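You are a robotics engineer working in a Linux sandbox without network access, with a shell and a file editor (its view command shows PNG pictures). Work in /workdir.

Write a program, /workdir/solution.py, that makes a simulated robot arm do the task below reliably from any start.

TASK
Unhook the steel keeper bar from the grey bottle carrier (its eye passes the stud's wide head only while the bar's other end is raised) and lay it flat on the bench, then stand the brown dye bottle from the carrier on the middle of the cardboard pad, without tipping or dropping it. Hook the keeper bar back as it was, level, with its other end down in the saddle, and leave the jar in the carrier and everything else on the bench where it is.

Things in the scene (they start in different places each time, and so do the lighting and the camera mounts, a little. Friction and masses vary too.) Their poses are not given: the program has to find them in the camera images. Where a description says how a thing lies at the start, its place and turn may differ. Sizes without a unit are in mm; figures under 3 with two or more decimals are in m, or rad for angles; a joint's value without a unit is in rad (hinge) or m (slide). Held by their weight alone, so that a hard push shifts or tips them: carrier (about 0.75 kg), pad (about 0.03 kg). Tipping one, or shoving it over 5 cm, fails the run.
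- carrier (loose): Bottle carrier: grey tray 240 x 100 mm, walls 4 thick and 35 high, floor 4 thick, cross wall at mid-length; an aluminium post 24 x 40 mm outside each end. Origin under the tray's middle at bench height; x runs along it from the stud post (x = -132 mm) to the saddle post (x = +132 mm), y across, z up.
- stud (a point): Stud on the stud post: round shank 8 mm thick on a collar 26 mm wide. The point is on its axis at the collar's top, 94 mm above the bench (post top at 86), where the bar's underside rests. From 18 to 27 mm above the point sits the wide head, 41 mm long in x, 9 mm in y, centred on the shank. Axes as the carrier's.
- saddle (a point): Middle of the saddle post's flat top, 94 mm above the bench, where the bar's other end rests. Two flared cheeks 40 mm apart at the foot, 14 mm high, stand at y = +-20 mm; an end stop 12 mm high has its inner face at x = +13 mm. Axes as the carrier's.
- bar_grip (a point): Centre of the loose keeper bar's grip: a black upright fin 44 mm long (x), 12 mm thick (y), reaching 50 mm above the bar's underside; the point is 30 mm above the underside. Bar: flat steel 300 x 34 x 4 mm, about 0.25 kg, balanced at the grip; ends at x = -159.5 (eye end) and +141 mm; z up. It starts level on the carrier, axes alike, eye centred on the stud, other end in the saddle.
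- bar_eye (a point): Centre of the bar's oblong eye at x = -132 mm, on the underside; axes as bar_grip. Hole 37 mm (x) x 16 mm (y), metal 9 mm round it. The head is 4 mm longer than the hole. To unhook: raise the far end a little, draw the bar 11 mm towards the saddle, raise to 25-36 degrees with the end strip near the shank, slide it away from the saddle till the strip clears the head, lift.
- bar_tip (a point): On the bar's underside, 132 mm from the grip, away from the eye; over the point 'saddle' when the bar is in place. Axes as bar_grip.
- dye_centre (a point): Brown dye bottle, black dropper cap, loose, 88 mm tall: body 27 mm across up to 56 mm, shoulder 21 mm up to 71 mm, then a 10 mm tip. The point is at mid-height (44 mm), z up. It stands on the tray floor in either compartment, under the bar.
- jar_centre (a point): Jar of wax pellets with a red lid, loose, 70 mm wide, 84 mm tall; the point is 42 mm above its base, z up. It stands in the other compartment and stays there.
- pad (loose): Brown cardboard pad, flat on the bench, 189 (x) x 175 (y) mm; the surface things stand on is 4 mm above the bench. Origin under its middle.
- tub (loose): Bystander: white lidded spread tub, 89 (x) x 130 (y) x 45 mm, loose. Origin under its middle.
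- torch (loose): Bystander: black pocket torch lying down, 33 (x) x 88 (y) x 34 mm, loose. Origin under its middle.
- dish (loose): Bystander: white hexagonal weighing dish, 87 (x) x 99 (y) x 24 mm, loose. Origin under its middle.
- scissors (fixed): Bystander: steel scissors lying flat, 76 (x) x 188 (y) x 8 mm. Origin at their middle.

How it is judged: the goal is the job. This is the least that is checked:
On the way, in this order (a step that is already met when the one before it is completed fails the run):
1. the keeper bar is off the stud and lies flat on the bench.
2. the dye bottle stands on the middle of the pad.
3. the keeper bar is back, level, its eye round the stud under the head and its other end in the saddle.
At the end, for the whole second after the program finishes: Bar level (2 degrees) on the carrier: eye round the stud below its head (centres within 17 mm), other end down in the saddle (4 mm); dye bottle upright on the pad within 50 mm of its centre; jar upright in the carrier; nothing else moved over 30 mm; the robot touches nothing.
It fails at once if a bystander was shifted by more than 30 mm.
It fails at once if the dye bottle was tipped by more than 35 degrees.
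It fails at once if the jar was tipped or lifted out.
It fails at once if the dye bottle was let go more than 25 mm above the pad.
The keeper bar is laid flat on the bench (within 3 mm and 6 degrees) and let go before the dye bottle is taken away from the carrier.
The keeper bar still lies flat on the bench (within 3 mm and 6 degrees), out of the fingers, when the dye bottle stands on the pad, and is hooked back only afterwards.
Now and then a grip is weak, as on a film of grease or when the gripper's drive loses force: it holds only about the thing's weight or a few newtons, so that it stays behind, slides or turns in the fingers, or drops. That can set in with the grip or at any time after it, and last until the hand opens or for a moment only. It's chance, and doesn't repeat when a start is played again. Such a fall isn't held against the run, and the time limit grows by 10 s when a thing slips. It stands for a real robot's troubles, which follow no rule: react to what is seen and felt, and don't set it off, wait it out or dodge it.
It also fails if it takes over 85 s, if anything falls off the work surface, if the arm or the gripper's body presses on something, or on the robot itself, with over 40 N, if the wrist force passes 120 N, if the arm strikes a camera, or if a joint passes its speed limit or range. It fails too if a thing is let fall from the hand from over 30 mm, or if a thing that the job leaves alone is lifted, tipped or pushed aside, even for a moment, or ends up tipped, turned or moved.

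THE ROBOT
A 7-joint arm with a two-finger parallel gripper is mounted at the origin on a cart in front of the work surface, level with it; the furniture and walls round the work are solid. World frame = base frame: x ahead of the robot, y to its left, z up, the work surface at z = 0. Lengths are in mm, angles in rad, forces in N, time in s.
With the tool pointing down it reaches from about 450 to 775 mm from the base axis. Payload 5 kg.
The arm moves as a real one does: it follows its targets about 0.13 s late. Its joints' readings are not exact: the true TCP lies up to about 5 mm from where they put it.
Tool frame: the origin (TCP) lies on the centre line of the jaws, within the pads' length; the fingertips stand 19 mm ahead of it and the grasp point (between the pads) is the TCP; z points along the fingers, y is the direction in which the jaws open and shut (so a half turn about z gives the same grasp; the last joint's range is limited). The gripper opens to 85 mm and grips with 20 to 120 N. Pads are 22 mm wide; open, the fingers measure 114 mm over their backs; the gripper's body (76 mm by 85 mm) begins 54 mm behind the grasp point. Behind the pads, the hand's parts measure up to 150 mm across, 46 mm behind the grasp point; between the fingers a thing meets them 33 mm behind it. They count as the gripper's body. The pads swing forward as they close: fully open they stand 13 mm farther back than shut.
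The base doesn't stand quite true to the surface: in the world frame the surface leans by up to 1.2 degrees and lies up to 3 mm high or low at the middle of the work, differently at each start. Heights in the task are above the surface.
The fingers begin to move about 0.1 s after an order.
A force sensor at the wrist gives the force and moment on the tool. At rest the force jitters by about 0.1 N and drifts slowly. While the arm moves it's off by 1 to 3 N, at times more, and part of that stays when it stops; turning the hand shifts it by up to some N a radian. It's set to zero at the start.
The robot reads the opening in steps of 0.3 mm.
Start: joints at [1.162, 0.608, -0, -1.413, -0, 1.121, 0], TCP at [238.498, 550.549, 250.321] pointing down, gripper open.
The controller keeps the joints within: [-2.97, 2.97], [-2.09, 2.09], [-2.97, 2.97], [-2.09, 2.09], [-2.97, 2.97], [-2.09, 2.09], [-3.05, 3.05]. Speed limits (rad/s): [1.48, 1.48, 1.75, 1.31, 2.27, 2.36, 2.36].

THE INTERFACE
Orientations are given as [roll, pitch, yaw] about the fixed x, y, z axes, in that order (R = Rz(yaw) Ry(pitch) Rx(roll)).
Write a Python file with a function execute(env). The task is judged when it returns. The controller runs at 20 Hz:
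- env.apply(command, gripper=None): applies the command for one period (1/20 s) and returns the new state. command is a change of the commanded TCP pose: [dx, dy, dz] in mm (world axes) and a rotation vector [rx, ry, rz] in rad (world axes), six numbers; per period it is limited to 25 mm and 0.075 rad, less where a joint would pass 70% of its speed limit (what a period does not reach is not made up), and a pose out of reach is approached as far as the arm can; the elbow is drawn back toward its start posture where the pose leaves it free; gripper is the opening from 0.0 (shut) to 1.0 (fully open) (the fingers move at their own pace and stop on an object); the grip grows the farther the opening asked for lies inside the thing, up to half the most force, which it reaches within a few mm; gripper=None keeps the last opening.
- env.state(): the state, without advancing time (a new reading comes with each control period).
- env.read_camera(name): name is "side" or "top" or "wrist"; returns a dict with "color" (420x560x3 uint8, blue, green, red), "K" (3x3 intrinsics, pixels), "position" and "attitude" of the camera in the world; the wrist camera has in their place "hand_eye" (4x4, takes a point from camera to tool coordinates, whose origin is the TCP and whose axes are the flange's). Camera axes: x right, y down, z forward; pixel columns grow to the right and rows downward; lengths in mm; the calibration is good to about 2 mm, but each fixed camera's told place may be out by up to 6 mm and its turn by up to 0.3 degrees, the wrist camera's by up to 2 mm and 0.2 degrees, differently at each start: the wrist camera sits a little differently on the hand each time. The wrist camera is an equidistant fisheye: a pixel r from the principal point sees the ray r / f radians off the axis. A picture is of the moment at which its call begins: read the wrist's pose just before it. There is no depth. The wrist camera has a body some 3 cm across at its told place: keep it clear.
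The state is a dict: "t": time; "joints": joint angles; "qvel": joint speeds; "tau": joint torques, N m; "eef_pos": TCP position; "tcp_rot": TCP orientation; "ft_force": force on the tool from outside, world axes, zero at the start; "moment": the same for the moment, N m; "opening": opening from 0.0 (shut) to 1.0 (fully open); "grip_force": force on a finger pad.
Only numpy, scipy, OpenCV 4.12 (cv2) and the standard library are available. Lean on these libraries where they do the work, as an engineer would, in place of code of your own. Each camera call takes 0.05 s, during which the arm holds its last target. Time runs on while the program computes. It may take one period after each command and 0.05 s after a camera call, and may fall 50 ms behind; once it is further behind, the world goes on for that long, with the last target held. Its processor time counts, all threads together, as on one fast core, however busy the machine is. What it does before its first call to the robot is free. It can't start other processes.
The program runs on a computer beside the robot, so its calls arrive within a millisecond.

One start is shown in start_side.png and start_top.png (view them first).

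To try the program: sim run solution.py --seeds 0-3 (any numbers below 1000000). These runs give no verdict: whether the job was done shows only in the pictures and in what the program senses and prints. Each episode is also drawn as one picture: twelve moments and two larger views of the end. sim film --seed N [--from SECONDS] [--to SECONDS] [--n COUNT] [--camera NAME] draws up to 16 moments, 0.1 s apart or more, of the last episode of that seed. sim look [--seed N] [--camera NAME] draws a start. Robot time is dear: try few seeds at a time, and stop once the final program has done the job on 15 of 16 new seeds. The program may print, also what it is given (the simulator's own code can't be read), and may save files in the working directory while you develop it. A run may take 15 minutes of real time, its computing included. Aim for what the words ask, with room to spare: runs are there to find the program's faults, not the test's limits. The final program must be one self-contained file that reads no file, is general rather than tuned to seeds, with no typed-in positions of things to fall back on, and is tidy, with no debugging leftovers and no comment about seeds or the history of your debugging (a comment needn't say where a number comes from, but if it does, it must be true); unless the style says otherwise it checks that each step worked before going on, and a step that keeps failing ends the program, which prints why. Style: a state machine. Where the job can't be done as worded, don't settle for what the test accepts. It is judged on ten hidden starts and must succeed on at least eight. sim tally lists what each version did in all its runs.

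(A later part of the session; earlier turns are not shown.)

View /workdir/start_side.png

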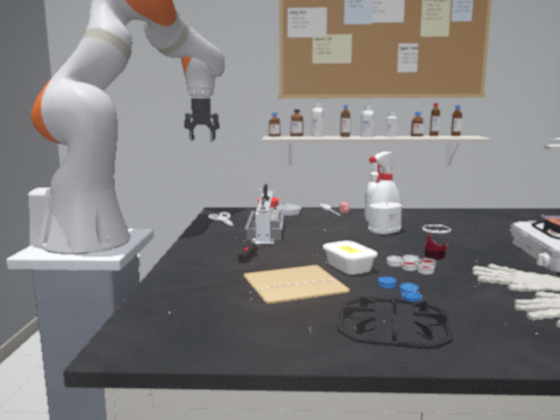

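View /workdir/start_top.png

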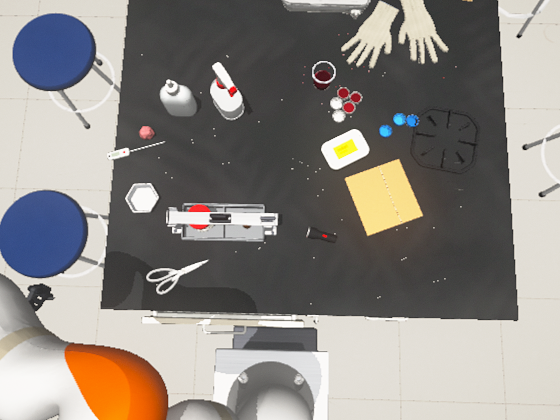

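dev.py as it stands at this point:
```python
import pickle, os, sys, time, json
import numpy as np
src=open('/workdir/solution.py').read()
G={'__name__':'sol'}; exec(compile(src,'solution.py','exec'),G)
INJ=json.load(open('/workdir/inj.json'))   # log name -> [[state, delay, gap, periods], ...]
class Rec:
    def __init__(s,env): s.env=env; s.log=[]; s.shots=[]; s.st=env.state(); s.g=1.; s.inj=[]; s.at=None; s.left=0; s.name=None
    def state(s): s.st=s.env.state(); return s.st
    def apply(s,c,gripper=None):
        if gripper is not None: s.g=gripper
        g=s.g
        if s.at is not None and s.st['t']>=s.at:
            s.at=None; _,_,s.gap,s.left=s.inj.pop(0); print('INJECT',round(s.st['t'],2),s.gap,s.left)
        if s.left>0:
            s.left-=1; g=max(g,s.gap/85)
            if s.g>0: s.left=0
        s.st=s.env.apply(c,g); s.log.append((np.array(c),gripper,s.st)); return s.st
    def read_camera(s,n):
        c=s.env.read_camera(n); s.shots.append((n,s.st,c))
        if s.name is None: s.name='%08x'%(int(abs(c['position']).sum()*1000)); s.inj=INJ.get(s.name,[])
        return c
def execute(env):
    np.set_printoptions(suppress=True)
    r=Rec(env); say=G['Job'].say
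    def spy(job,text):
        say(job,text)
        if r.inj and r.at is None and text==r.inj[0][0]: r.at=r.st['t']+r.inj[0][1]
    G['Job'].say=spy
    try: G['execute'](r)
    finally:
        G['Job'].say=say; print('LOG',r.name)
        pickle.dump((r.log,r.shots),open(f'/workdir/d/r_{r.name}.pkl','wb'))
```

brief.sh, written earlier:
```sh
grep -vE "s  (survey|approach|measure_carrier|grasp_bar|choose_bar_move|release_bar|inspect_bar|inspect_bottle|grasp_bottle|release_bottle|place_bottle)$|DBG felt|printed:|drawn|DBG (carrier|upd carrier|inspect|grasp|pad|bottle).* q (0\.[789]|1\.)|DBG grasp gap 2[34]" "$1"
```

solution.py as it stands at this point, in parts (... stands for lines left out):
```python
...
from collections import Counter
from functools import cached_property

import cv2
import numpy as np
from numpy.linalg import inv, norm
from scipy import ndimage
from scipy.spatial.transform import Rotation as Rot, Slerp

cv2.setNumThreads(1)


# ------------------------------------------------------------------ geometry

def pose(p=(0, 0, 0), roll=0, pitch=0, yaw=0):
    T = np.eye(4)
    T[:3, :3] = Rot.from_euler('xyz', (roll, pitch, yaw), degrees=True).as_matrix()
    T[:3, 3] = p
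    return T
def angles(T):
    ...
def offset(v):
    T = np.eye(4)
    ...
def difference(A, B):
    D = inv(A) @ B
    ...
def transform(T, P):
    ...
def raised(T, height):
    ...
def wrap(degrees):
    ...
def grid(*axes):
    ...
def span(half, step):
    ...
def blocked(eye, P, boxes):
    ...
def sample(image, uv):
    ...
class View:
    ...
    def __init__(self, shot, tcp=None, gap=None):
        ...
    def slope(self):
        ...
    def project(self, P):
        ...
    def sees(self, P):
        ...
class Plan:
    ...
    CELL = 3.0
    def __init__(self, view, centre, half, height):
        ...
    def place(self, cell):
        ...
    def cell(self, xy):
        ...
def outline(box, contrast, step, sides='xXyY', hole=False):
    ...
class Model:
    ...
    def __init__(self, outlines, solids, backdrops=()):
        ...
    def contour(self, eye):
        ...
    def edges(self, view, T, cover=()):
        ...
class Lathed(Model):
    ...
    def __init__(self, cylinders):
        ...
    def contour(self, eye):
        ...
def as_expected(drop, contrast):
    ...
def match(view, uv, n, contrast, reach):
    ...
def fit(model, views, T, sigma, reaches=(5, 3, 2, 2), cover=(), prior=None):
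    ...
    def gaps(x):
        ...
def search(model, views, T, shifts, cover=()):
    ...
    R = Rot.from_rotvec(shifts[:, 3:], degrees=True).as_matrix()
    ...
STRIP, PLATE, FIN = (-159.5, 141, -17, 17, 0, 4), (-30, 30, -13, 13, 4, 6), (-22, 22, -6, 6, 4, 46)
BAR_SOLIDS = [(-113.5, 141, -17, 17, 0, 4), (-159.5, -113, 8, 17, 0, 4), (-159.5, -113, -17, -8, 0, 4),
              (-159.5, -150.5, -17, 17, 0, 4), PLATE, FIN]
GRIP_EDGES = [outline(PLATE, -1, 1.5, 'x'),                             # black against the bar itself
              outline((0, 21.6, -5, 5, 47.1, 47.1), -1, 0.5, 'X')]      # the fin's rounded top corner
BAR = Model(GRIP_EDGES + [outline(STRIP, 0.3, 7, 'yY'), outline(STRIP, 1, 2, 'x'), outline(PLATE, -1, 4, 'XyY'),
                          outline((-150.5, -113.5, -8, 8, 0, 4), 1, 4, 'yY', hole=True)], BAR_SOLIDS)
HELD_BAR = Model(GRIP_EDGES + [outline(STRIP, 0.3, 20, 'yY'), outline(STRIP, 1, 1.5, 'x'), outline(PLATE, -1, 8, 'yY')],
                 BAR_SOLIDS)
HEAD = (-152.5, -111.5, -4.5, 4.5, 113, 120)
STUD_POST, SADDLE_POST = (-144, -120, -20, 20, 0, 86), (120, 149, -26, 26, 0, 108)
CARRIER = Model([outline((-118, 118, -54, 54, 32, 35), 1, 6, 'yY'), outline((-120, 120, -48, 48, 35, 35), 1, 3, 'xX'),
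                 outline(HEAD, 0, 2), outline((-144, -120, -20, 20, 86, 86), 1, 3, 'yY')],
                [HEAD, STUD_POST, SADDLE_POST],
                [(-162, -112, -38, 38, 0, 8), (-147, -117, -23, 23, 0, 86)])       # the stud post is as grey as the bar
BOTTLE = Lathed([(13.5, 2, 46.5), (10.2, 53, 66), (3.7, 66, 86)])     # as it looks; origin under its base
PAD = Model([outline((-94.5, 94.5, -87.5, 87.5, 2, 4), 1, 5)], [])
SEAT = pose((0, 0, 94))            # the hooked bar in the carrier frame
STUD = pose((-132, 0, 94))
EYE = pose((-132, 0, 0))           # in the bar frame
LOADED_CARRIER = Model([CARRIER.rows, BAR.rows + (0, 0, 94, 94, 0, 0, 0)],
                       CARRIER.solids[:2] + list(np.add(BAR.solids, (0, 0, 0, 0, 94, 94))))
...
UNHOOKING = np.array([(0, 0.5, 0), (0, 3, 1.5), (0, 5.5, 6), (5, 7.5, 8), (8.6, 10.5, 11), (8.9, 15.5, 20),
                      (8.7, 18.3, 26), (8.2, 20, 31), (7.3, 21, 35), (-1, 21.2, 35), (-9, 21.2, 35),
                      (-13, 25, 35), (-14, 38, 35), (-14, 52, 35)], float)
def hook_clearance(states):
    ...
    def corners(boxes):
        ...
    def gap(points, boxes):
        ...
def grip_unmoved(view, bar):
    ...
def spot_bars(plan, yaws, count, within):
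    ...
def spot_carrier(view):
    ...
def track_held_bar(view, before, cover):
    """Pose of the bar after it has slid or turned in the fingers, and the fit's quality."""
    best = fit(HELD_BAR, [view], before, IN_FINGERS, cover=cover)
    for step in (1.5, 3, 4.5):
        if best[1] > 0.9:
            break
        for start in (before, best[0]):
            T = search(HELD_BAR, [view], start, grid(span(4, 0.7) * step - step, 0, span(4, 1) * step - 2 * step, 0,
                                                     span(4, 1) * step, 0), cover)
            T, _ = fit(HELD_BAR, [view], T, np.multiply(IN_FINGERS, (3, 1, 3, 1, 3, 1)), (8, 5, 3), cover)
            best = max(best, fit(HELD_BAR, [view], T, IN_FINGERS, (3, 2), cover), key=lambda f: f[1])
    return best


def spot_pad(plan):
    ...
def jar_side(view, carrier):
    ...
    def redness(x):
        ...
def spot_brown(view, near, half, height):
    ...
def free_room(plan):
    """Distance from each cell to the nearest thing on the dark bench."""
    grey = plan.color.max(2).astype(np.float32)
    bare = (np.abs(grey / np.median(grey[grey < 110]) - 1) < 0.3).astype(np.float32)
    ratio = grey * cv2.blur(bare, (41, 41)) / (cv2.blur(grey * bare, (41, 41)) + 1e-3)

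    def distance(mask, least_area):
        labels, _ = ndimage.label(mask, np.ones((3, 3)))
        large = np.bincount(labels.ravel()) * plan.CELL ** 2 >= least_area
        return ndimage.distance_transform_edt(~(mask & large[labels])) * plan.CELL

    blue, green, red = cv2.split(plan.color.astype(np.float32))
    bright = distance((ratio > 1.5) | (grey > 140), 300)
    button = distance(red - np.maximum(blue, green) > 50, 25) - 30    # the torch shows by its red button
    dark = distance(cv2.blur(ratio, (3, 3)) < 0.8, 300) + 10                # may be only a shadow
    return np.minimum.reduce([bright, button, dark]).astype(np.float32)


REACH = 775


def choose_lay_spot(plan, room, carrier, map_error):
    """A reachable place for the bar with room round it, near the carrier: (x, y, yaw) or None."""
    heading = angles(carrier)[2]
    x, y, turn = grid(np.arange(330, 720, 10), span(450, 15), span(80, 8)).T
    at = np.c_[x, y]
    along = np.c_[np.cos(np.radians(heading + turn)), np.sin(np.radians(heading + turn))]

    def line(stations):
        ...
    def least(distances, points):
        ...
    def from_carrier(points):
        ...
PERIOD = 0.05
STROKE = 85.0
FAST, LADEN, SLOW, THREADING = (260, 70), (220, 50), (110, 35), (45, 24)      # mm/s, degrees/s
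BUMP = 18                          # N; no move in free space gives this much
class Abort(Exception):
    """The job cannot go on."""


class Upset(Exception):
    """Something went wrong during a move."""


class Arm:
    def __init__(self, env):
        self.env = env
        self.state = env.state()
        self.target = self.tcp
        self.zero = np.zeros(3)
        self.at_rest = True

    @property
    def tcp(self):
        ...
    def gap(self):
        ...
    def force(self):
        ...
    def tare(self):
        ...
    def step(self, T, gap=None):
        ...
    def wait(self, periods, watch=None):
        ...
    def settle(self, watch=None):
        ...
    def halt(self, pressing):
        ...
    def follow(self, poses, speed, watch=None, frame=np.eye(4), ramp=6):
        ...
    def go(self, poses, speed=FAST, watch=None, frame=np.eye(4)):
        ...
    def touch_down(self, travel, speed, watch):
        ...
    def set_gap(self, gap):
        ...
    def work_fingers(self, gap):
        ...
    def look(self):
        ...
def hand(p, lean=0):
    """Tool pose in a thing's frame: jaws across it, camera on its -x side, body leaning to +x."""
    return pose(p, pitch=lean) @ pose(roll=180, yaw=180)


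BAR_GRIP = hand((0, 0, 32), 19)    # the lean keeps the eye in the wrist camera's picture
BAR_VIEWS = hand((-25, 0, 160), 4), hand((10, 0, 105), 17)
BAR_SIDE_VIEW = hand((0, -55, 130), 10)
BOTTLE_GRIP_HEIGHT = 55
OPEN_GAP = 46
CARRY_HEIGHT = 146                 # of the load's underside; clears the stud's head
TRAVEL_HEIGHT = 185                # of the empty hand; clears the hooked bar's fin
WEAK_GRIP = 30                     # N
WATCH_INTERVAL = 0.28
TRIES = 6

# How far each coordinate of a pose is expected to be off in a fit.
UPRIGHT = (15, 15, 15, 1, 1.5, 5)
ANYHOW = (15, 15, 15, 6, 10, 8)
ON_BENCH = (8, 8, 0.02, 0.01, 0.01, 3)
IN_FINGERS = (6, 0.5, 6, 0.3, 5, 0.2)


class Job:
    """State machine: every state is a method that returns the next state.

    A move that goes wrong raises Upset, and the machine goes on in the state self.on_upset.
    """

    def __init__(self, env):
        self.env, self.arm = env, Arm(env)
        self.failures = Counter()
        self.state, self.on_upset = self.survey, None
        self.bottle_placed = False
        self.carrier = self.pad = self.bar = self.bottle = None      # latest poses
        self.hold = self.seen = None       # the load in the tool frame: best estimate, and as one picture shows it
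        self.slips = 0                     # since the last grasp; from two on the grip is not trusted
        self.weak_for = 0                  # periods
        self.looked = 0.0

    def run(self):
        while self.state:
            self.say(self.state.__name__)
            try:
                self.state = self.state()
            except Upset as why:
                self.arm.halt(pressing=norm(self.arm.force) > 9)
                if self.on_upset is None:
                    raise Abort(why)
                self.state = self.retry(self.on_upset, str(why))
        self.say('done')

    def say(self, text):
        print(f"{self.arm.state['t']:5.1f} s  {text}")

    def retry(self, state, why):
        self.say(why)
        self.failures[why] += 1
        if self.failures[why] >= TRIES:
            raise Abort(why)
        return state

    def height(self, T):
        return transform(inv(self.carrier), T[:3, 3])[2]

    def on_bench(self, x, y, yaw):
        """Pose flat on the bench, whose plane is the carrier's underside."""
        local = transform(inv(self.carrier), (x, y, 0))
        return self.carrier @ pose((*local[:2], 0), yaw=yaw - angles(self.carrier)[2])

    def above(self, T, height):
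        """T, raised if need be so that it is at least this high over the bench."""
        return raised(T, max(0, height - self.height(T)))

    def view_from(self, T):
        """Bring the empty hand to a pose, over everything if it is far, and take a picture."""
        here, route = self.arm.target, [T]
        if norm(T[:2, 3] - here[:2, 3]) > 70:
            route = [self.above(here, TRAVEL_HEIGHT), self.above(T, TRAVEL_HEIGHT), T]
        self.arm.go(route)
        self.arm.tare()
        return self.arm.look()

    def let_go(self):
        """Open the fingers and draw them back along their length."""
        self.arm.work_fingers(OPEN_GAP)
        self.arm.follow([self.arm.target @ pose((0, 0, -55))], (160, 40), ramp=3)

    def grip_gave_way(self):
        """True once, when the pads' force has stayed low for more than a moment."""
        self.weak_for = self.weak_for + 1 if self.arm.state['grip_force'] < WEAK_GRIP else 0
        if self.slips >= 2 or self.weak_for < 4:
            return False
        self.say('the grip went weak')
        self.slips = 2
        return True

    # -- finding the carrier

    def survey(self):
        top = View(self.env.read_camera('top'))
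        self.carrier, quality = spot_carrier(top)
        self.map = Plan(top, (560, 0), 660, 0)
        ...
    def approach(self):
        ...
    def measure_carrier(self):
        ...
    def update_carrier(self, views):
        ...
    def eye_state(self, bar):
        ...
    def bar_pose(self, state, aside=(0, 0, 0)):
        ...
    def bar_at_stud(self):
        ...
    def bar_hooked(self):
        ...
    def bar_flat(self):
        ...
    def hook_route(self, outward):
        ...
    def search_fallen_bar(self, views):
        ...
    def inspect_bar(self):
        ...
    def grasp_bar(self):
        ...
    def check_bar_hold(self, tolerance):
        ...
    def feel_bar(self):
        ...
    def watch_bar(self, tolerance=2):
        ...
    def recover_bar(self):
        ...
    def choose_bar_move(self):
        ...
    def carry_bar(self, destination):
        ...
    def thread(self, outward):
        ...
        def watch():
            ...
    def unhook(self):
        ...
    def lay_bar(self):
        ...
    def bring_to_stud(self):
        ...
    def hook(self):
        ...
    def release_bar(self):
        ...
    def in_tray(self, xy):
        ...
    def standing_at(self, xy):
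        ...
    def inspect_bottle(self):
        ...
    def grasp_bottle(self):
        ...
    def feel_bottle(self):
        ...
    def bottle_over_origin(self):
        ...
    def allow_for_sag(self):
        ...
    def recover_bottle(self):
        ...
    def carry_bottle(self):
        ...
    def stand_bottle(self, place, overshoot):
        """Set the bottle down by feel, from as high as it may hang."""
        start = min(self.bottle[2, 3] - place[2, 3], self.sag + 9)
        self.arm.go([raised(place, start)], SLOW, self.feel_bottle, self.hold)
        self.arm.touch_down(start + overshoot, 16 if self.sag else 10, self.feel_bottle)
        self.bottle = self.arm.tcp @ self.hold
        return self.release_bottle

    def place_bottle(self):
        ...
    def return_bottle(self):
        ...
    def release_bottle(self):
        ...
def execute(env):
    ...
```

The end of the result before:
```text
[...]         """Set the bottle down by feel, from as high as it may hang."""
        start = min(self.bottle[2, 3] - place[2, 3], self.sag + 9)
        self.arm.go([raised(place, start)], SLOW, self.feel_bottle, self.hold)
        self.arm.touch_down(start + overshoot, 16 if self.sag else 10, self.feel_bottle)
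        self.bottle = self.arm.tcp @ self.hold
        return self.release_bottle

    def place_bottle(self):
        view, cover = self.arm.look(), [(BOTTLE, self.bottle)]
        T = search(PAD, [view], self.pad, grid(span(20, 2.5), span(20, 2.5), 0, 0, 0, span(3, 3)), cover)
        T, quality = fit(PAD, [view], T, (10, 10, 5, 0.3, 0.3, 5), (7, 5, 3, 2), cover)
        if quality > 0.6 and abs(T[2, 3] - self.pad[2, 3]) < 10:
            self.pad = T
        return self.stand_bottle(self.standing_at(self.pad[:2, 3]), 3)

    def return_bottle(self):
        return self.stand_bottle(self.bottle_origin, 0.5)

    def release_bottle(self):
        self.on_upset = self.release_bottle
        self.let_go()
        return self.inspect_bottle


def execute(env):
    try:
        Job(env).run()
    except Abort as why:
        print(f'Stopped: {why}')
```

```bash
cd /workdir; python3 - <<'E'
s=open('dbg_solution.py').read()
def rep(a,b,n=1):
    global s
    assert a in s,a
    s=s.replace(a,b)
rep("self.sag + 9)","self.sag + 13)")
rep("REACH = 775\n\n\n","")
rep("cv2.setNumThreads(1)\n","cv2.setNumThreads(1)\n\nREACH = 775                        # of the arm, pointing down\n")
rep("""        for start in (before, best[0]):
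            T = search(HELD_BAR, [view], start, grid(span(4, 0.7) * step - step, 0, span(4, 1) * step - 2 * step, 0,
                                                     span(4, 1) * step, 0), cover)
""","""        shifts = step * grid(span(4, 0.7) - 1, 0, span(4, 1) - 2, 0, span(4, 1), 0)      # mostly downhill
        for start in (before, best[0]):
            T = search(HELD_BAR, [view], start, shifts, cover)
""")
rep("""25) - 30    # the torch""","""25) - 30          # the torch""")
a=s.index("        self.carrier = self.pad = self.bar"); b=s.index("    def run(self):")
s=s[:a]+'''        self.carrier = self.pad = self.bar = self.bottle = self.lay_spot = None      # latest poses
        self.map = self.room = self.mapped_carrier = self.mapped_pad = self.bottle_side = None      # from the survey
        self.hold = None                   # the load in the tool frame
        self.seen = None                   # the same for the bar, as a single picture shows it
        self.looked = 0.0                  # when the held bar was last looked at
        self.slips = 0                     # since the last grasp; from two on the grip is not trusted
        self.weak_for = 0                  # periods for which the pads' force has been low
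        self.bottle_origin = None          # where the bottle stood when it was grasped
        self.held_gap = None               # the opening on the bottle
        self.sag = 0                       # how far the bottle may have slid down

'''+s[b:]
rep("class Arm:\n",'class Arm:\n    """Motion, gripper, force and wrist camera; target is the commanded tool pose."""\n\n')
rep("WATCH_INTERVAL = 0.28\nTRIES = 6","WATCH_INTERVAL = 0.28              # s between pictures of the held bar\nTRIES = 6                          # of the same failure before the job is given up")
rep("# -- finding the carrier","# -- the carrier")
open('dbg_solution.py','w').write(s)
open('solution.py','w').write(''.join(l for l in s.splitlines(True) if 'DBG' not in l))
E
sed -i 's#/workdir/solution.py#/workdir/dbg_solution.py#' dev.py
echo '{"001a5eda":[["unhook",2.3,22,3]],"001a889d":[["hook",2.2,22,3]]}' > inj.json
sim run dev.py --seeds 1-2 > o.txt; sh brief.sh o.txt; grep -E "DBG (inspect|grasp gap 11)" o.txt
```

```text
seed 1: ran (58.36 s, 1.46 s of it while the program computed)
  peaks (forces smoothed over 0.04 s; joint_speed as a share of its limit): {'wrist_N': 18.52, 'joint_speed': 0.59}
      5.9 s  unhook
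    INJECT 8.18 22 3
      8.4 s  DBG dip
      8.5 s  the grip went weak
      8.8 s  turning back with the bar
      8.8 s  recover_bar
     12.5 s  the bar is not where it was left
     15.4 s  the bar has to be taken up again
     17.2 s  unhook
     21.8 s  lay_bar
     27.0 s  DBG touch [-0.1 -0.1 -0.1 -0.   0.   0. ] [ 0.3 -0.4  1.3]
     31.5 s  DBG upd carrier [-0.19 -0.34  0.   -0.   -0.   -0.06] q 0.53
     34.1 s  carry_bottle
     39.1 s  DBG touch [0.  0.3 3.5 0.  0.  0. ] [0.2 0.8 1.1]
     46.1 s  bring_to_stud
     49.7 s  hook
     56.9 s  done
    LOG 001a5eda
seed 2: ran (47.12 s, 0.37 s of it while the program computed)
  peaks (forces smoothed over 0.04 s; joint_speed as a share of its limit): {'wrist_N': 28.51, 'joint_speed': 0.6}
      5.9 s  unhook
     10.3 s  lay_bar
     15.9 s  DBG touch [-0.   0.1 -0.7  0.   0.  -0. ] [-0.8  0.8 -2.3]
     22.7 s  carry_bottle
     29.0 s  DBG touch [ 0.   0.1  2.2 -0.   0.   0. ] [ 0.7 -0.2  0.5]
     36.4 s  bring_to_stud
     40.0 s  hook
    INJECT 42.23 22 3
     42.4 s  DBG dip
     42.6 s  the grip went weak
     42.6 s  DBG hold [-24.9  -0.7 -54.3  -0.   12.8   0.2] q 0.80 eye [ 8.7 15.2 19.5  0.1  0.  -0. ] F [-0.1 -0.6 -0.1] g 0
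     43.1 s  the bar shifted in the fingers
     43.1 s  recover_bar
     45.7 s  done
    LOG 001a889d
2 run
      5.9 s  DBG grasp gap 11.2 f 58.9 [ 0.   -1.85 -0.01  0.12  0.01  0.01] [ 0.02 -0.01 -0.21  0.02  0.12 -0.01] q 1.00 F [-0.3  0.1  3.2]
     12.5 s  DBG inspect [-34.23  -2.33 -76.95  -2.32  29.56   1.24] q 0.91 [-0.6  0.7  0.  -3.7 -2.5  0.6]
     15.4 s  DBG inspect [ 0.11  0.01 -0.92  2.6   0.32 -0.  ] q 0.97 [-0.5  0.5 -0.3 -3.7  0.1  0.6]
     17.2 s  DBG grasp gap 11.2 f 58.7 [ 0.08 -1.58 -0.18 -0.02 -0.05 -0.27] [-0.06  0.03  0.6   0.   -0.34  0.01] q 1.00 F [-3.3 -0.   5.6]
     29.9 s  DBG inspect [-0.06 -0.   -0.49 -1.15  0.27  0.24] q 0.98 [  71.4  -93.9   -0.3 -174.1   -1.2    8.3]
     44.0 s  DBG inspect [-0.01 -0.11 -0.14 -1.77  0.17 -0.06] q 0.98 [  71.8  -93.7   -0.2 -173.8   -1.8    8.3]
     46.1 s  DBG grasp gap 11.2 f 59.1 [-0.   -1.72 -0.02 -0.05  0.   -0.03] [ 0.02 -0.06 -0.21  0.03  0.11 -0.01] q 1.00 F [-0.5  0.2  1. ]
     56.9 s  DBG inspect [-0.1   0.36 -0.12  1.88  0.06  0.08] q 0.96 [ 0.1  0.6 -0.   0.4  1.9  0.1]
      5.9 s  DBG grasp gap 11.2 f 58.5 [-0.03 -0.15  0.12  0.05  0.03 -0.14] [ 0.   -0.01 -0.    0.01  0.06  0.02] q 1.00 F [-1.2  0.7  4.8]
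     18.8 s  DBG inspect [-0.09  0.09 -0.23 -0.2   0.14  0.13] q 0.97 [ 74.1 -94.5  -0.2 150.1  -0.2   0.1]
     34.3 s  DBG inspect [ 0.   -0.19 -0.14 -0.84  0.24 -0.03] q 1.00 [ 74.1 -94.1  -0.3 150.5  -0.9   0. ]
     36.4 s  DBG grasp gap 11.2 f 58.6 [ 0.11  0.04 -0.24  0.09 -0.05 -0.08] [-0.01 -0.03  0.03  0.01 -0.06 -0.  ] q 1.00 F [-0.6  0.7  5.5]
     45.7 s  DBG inspect [-1.98  0.32  1.24  0.79  6.78 -0.11] q 0.98 [-6.3  0.9 -0.  -0.4  0.7  0.1]
```

```bash
cd /workdir; grep -c DBG solution.py; md5sum solution.py; cat > brief2.sh <<'E'
grep -vE "s  (survey|approach|measure_carrier|grasp_bar|choose_bar_move|release_bar|inspect_bar|inspect_bottle|grasp_bottle|release_bottle|place_bottle|unhook|hook|lay_bar|carry_bottle|bring_to_stud)$|printed:" "$1"
E
sim run solution.py --seeds 500-507 > f1.txt; sh brief2.sh f1.txt
```

```text
0
50e600eb9f383db4b9c765e0185fe3a3  solution.py
seed 500: ran (58.32 s, 0.17 s of it while the program computed)
  peaks (forces smoothed over 0.04 s; joint_speed as a share of its limit): {'wrist_N': 24.45, 'joint_speed': 0.62}
      6.4 s  the grip went weak
      6.6 s  turning back with the bar
      6.6 s  recover_bar
      9.4 s  the bar has to be taken up again
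     27.6 s  the grip went weak
     27.8 s  turning back with the bottle
     27.8 s  recover_bottle
     27.8 s  return_bottle
     57.0 s  done
seed 501: ran (48.98 s, 0.28 s of it while the program computed)
  peaks (forces smoothed over 0.04 s; joint_speed as a share of its limit): {'wrist_N': 26.36, 'joint_speed': 0.59}
     47.6 s  done
seed 502: ran (49.17 s, 0.22 s of it while the program computed)
  peaks (forces smoothed over 0.04 s; joint_speed as a share of its limit): {'wrist_N': 30.32, 'joint_speed': 0.51}
     47.8 s  done
seed 503: ran (47.58 s, 0.23 s of it while the program computed)
  peaks (forces smoothed over 0.04 s; joint_speed as a share of its limit): {'wrist_N': 14.37, 'joint_speed': 0.5}
     46.2 s  done
seed 504: ran (46.82 s, 0.22 s of it while the program computed)
  peaks (forces smoothed over 0.04 s; joint_speed as a share of its limit): {'wrist_N': 13.85, 'joint_speed': 0.62}
     45.5 s  done
seed 505: ran (49.9 s, 0.2 s of it while the program computed)
  peaks (forces smoothed over 0.04 s; joint_speed as a share of its limit): {'wrist_N': 22.72, 'joint_speed': 0.68}
     40.0 s  the bar shifted in the fingers
     40.0 s  recover_bar
     48.5 s  done
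seed 506: ran (46.59 s, 0.19 s of it while the program computed)
  peaks (forces smoothed over 0.04 s; joint_speed as a share of its limit): {'wrist_N': 25.65, 'joint_speed': 0.56}
     45.2 s  done
seed 507: ran (49.78 s, 0.23 s of it while the program computed)
  peaks (forces smoothed over 0.04 s; joint_speed as a share of its limit): {'wrist_N': 24.94, 'joint_speed': 0.49}
     48.4 s  done
seed 500 drawn, picture: /workdir/pics/film_123_500.png
seed 501 drawn, picture: /workdir/pics/film_123_501.png
seed 502 drawn, picture: /workdir/pics/film_123_502.png
seed 503 drawn, picture: /workdir/pics/film_123_503.png
seed 504 drawn, picture: /workdir/pics/film_123_504.png
seed 505 drawn, picture: /workdir/pics/film_123_505.png
seed 506 drawn, picture: /workdir/pics/film_123_506.png
seed 507 drawn, picture: /workdir/pics/film_123_507.png
8 run
```

```bash
cd /workdir; sim run solution.py --seeds 508-515 > f2.txt; sh brief2.sh f2.txt; python3 -c "
import cv2,numpy as np,glob
ims=[]
for s in range(500,516):
    im=cv2.imread(glob.glob(f'pics/film_*_{s}.png')[0])[675:]; im=np.hstack([im[0:340,130:470],im[130:410,760:1160].repeat(1,0)[:280].copy() if 0 else cv2.resize(im[120:380,730:1150],(549,340))]); im=(255*(im/255)**.75).astype(np.uint8); cv2.putText(im,str(s),(5,25),0,.8,(0,255,255),2); ims.append(im)
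cv2.imwrite('m.png',np.vstack([np.hstack(ims[i:i+2]) for i in range(0,8,2)])); cv2.imwrite('m2.png',np.vstack([np.hstack(ims[i:i+2]) for i in range(8,16,2)]))"
```

View /workdir/m.png

View /workdir/m2.png

```text
seed 508: ran (47.64 s, 0.24 s of it while the program computed)
  peaks (forces smoothed over 0.04 s; joint_speed as a share of its limit): {'wrist_N': 20.69, 'joint_speed': 0.51}
     46.3 s  done
seed 509: ran (48.3 s, 0.25 s of it while the program computed)
  peaks (forces smoothed over 0.04 s; joint_speed as a share of its limit): {'wrist_N': 19.03, 'joint_speed': 0.49}
     47.0 s  done
seed 510: ran (47.84 s, 0.24 s of it while the program computed)
  peaks (forces smoothed over 0.04 s; joint_speed as a share of its limit): {'wrist_N': 27.1, 'joint_speed': 0.64}
     46.5 s  done
seed 511: ran (47.66 s, 0.21 s of it while the program computed)
  peaks (forces smoothed over 0.04 s; joint_speed as a share of its limit): {'wrist_N': 16.2, 'joint_speed': 0.52}
     46.3 s  done
seed 512: ran (48.24 s, 0.19 s of it while the program computed)
  peaks (forces smoothed over 0.04 s; joint_speed as a share of its limit): {'wrist_N': 8.36, 'joint_speed': 0.43}
     24.7 s  the grip went weak
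     46.9 s  done
seed 513: ran (47.36 s, 0.21 s of it while the program computed)
  peaks (forces smoothed over 0.04 s; joint_speed as a share of its limit): {'wrist_N': 25.09, 'joint_speed': 0.58}
     46.0 s  done
seed 514: ran (46.93 s, 0.23 s of it while the program computed)
  peaks (forces smoothed over 0.04 s; joint_speed as a share of its limit): {'wrist_N': 30.26, 'joint_speed': 0.68}
     45.6 s  done
seed 515: ran (49.38 s, 0.23 s of it while the program computed)
  peaks (forces smoothed over 0.04 s; joint_speed as a share of its limit): {'wrist_N': 23.36, 'joint_speed': 0.69}
     48.0 s  done
seed 508 drawn, picture: /workdir/pics/film_131_508.png
seed 509 drawn, picture: /workdir/pics/film_131_509.png
seed 510 drawn, picture: /workdir/pics/film_131_510.png
seed 511 drawn, picture: /workdir/pics/film_131_511.png
seed 512 drawn, picture: /workdir/pics/film_131_512.png
seed 513 drawn, picture: /workdir/pics/film_131_513.png
seed 514 drawn, picture: /workdir/pics/film_131_514.png
seed 515 drawn, picture: /workdir/pics/film_131_515.png
8 run
```

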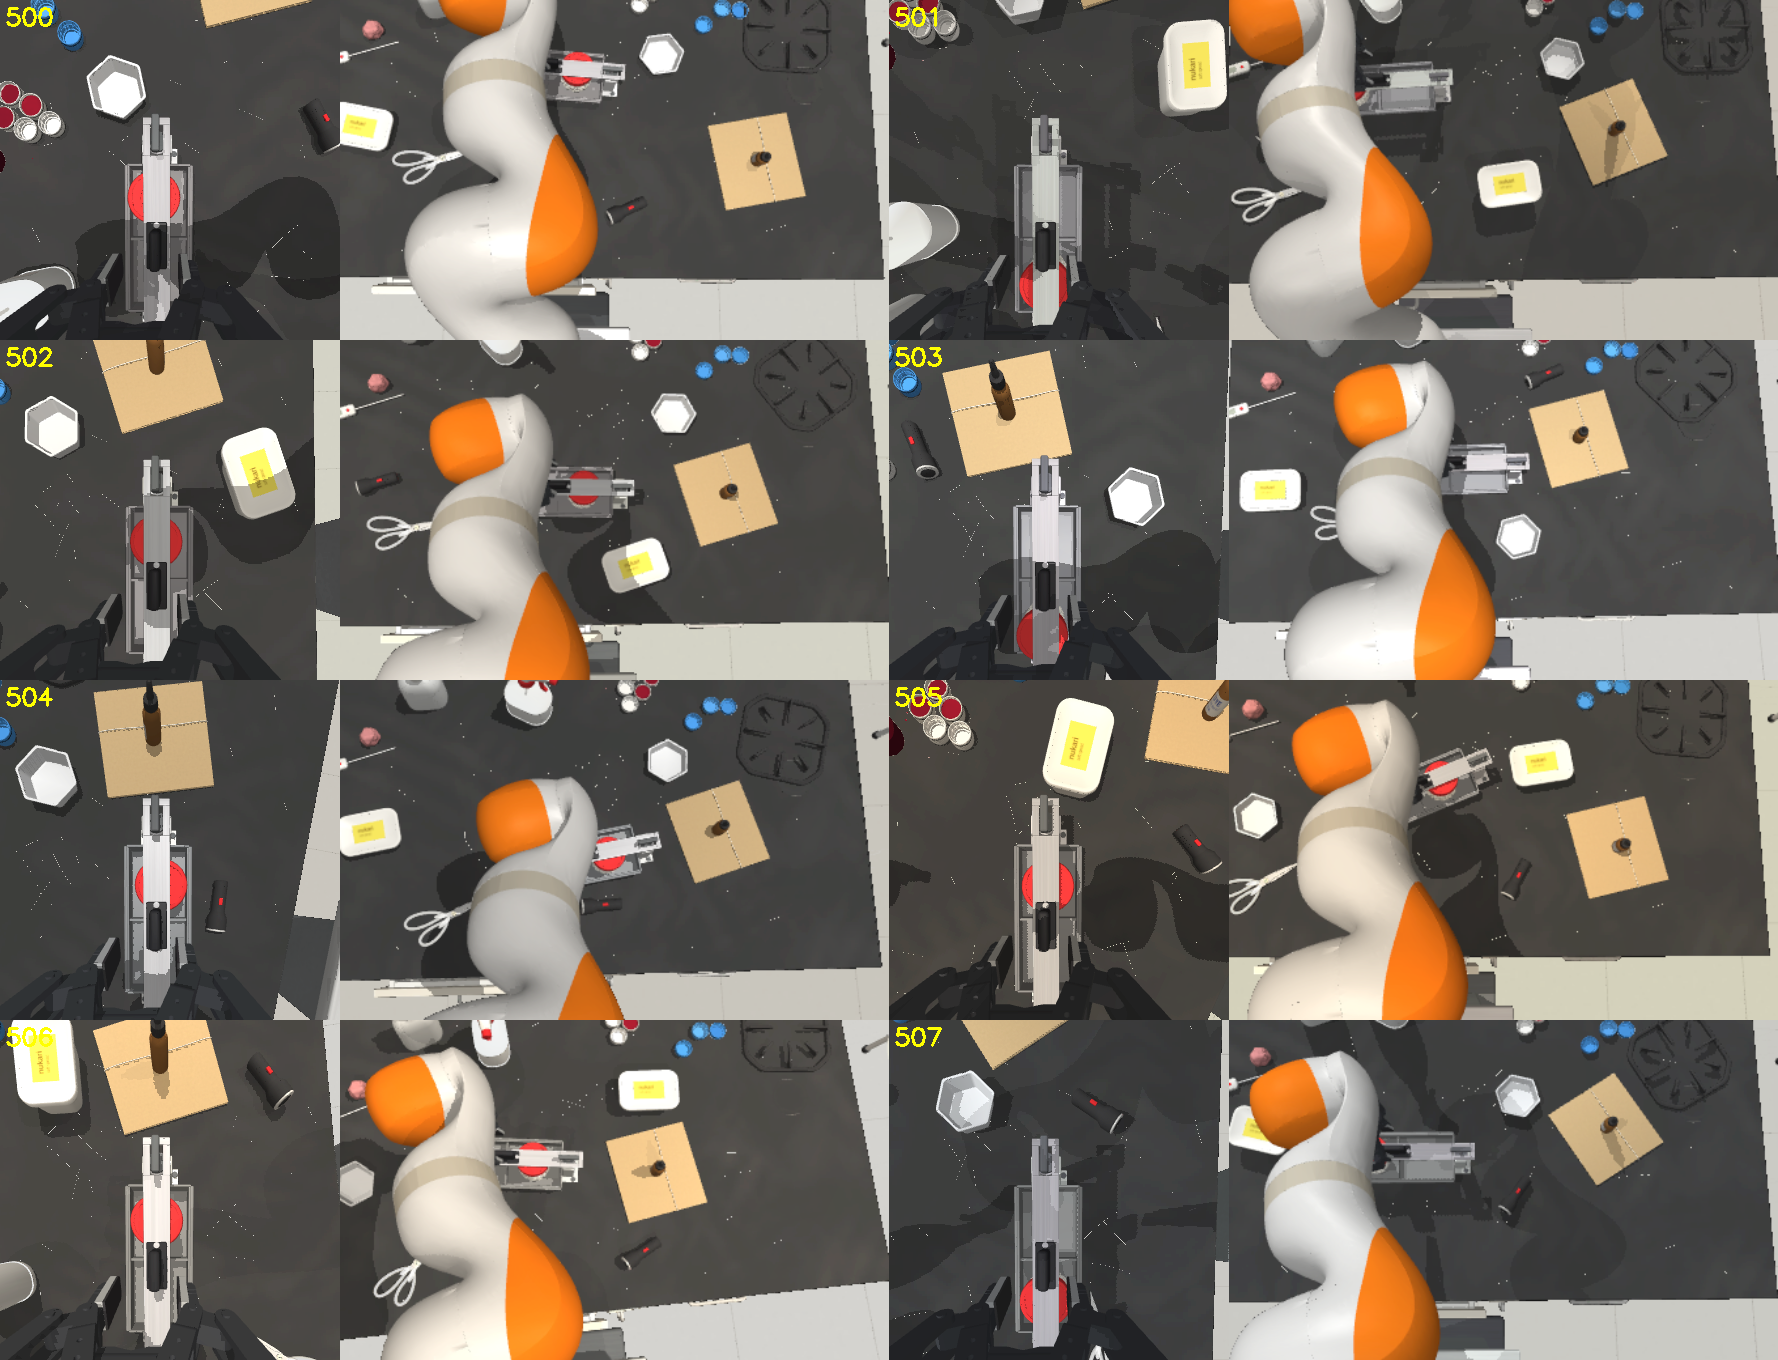

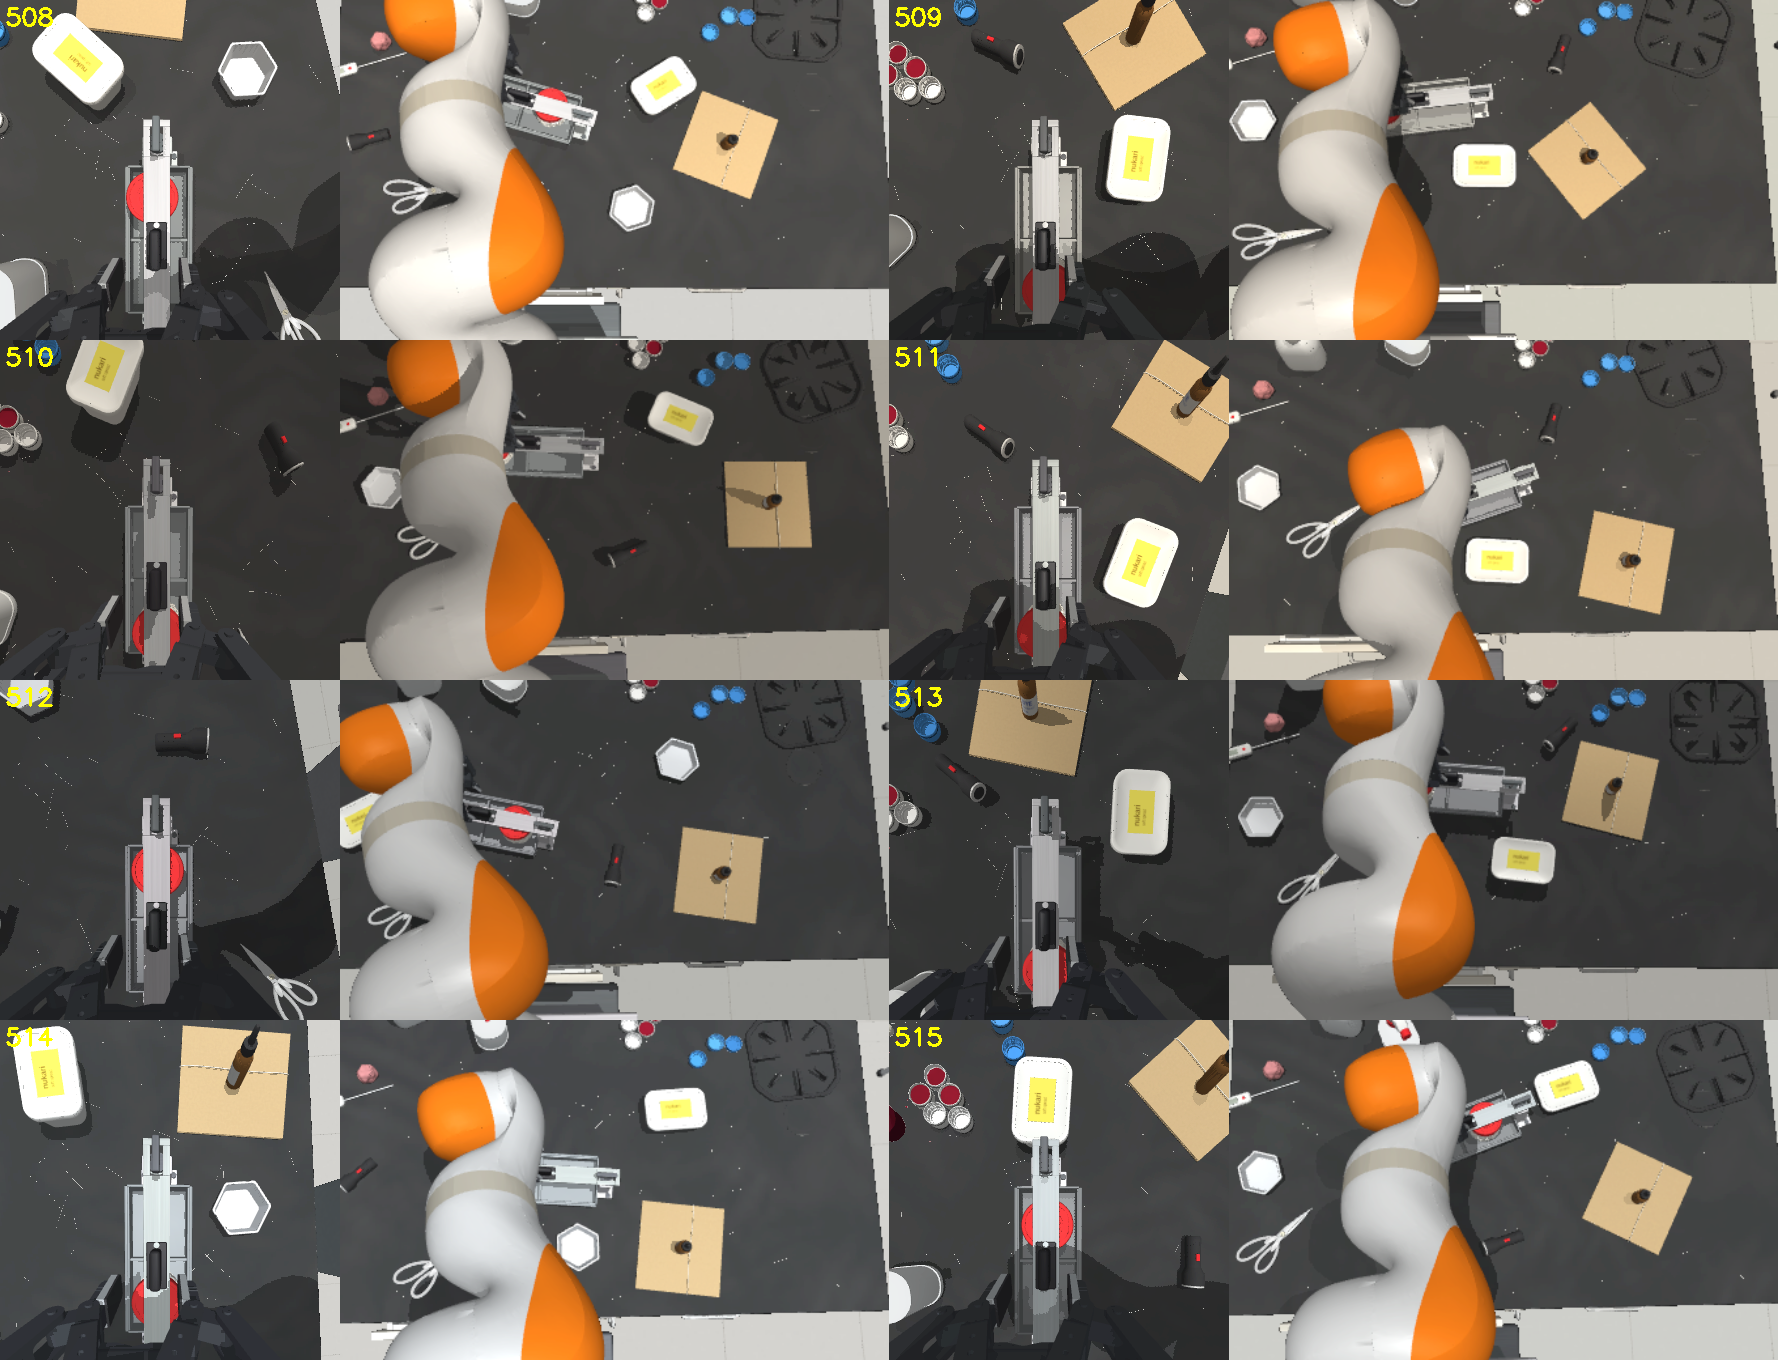

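```bash
cd /workdir; sed -n '/^seed 512: /,/^seed 513: /p' f2.txt | sed -n '12,24p'; sim film --seed 512 --from 24 --to 30 --n 12 --camera wrist; sim tally | tail -25; md5sum solution.py; grep -nE "seed|open\(|pickle" solution.py
```

```text
     15.2 s  release_bar
     16.1 s  inspect_bar
     18.1 s  inspect_bottle
     20.1 s  grasp_bottle
     22.6 s  carry_bottle
     24.7 s  the grip went weak
     26.9 s  place_bottle
     29.4 s  release_bottle
     30.2 s  inspect_bottle
     31.0 s  inspect_bar
     33.8 s  grasp_bar
     35.9 s  choose_bar_move
     35.9 s  bring_to_stud
picture: /workdir/pics/part_1_512.png
version 1, probe.py: 1 runs, on seeds 0; peak wrist force 0 N, highest fall 0 mm, largest shift of a thing to be left alone 0 mm
version 2, probe.py: 1 runs, on seeds 0; peak wrist force 1 N, highest fall 0 mm, largest shift of a thing to be left alone 0 mm
version 3, probe.py: 71 runs, on seeds 1-23,100-147; peak wrist force 0 N, highest fall 0 mm, largest shift of a thing to be left alone 0 mm
version 4, dev.py: 1 runs, on seeds 0; peak wrist force 35 N, highest fall 0 mm, largest shift of a thing to be left alone 0 mm
version 5, dev.py: 7 runs, on seeds 1-4; peak wrist force 26 N, highest fall 0 mm, largest shift of a thing to be left alone 0 mm
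version 6, dev.py: 32 runs, on seeds 1-23; peak wrist force 56 N, highest fall 136 mm, largest shift of a thing to be left alone 0 mm
version 7, dev.py: 2 runs, on seeds 1-2; peak wrist force 28 N, highest fall 44 mm, largest shift of a thing to be left alone 0 mm
version 8, solution.py as it stands: 16 runs, on seeds 500-515; peak wrist force 30 N, highest fall 0 mm, largest shift of a thing to be left alone 0 mm
50e600eb9f383db4b9c765e0185fe3a3  solution.py
```

View /workdir/pics/part_1_512.png

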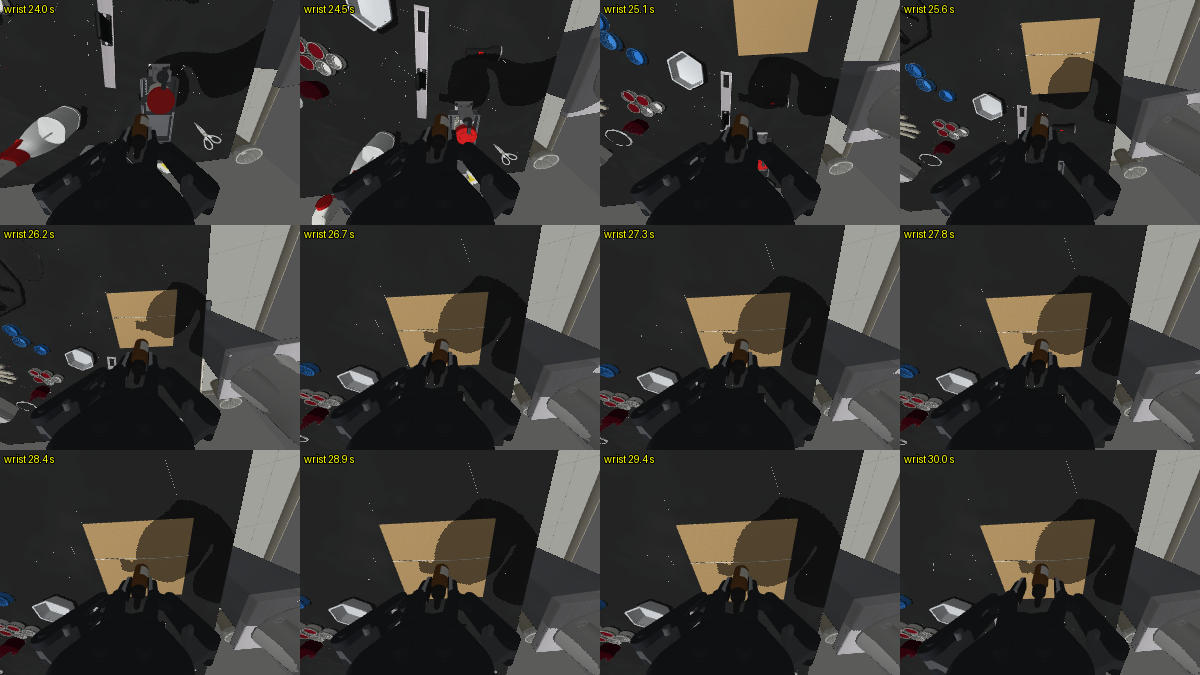

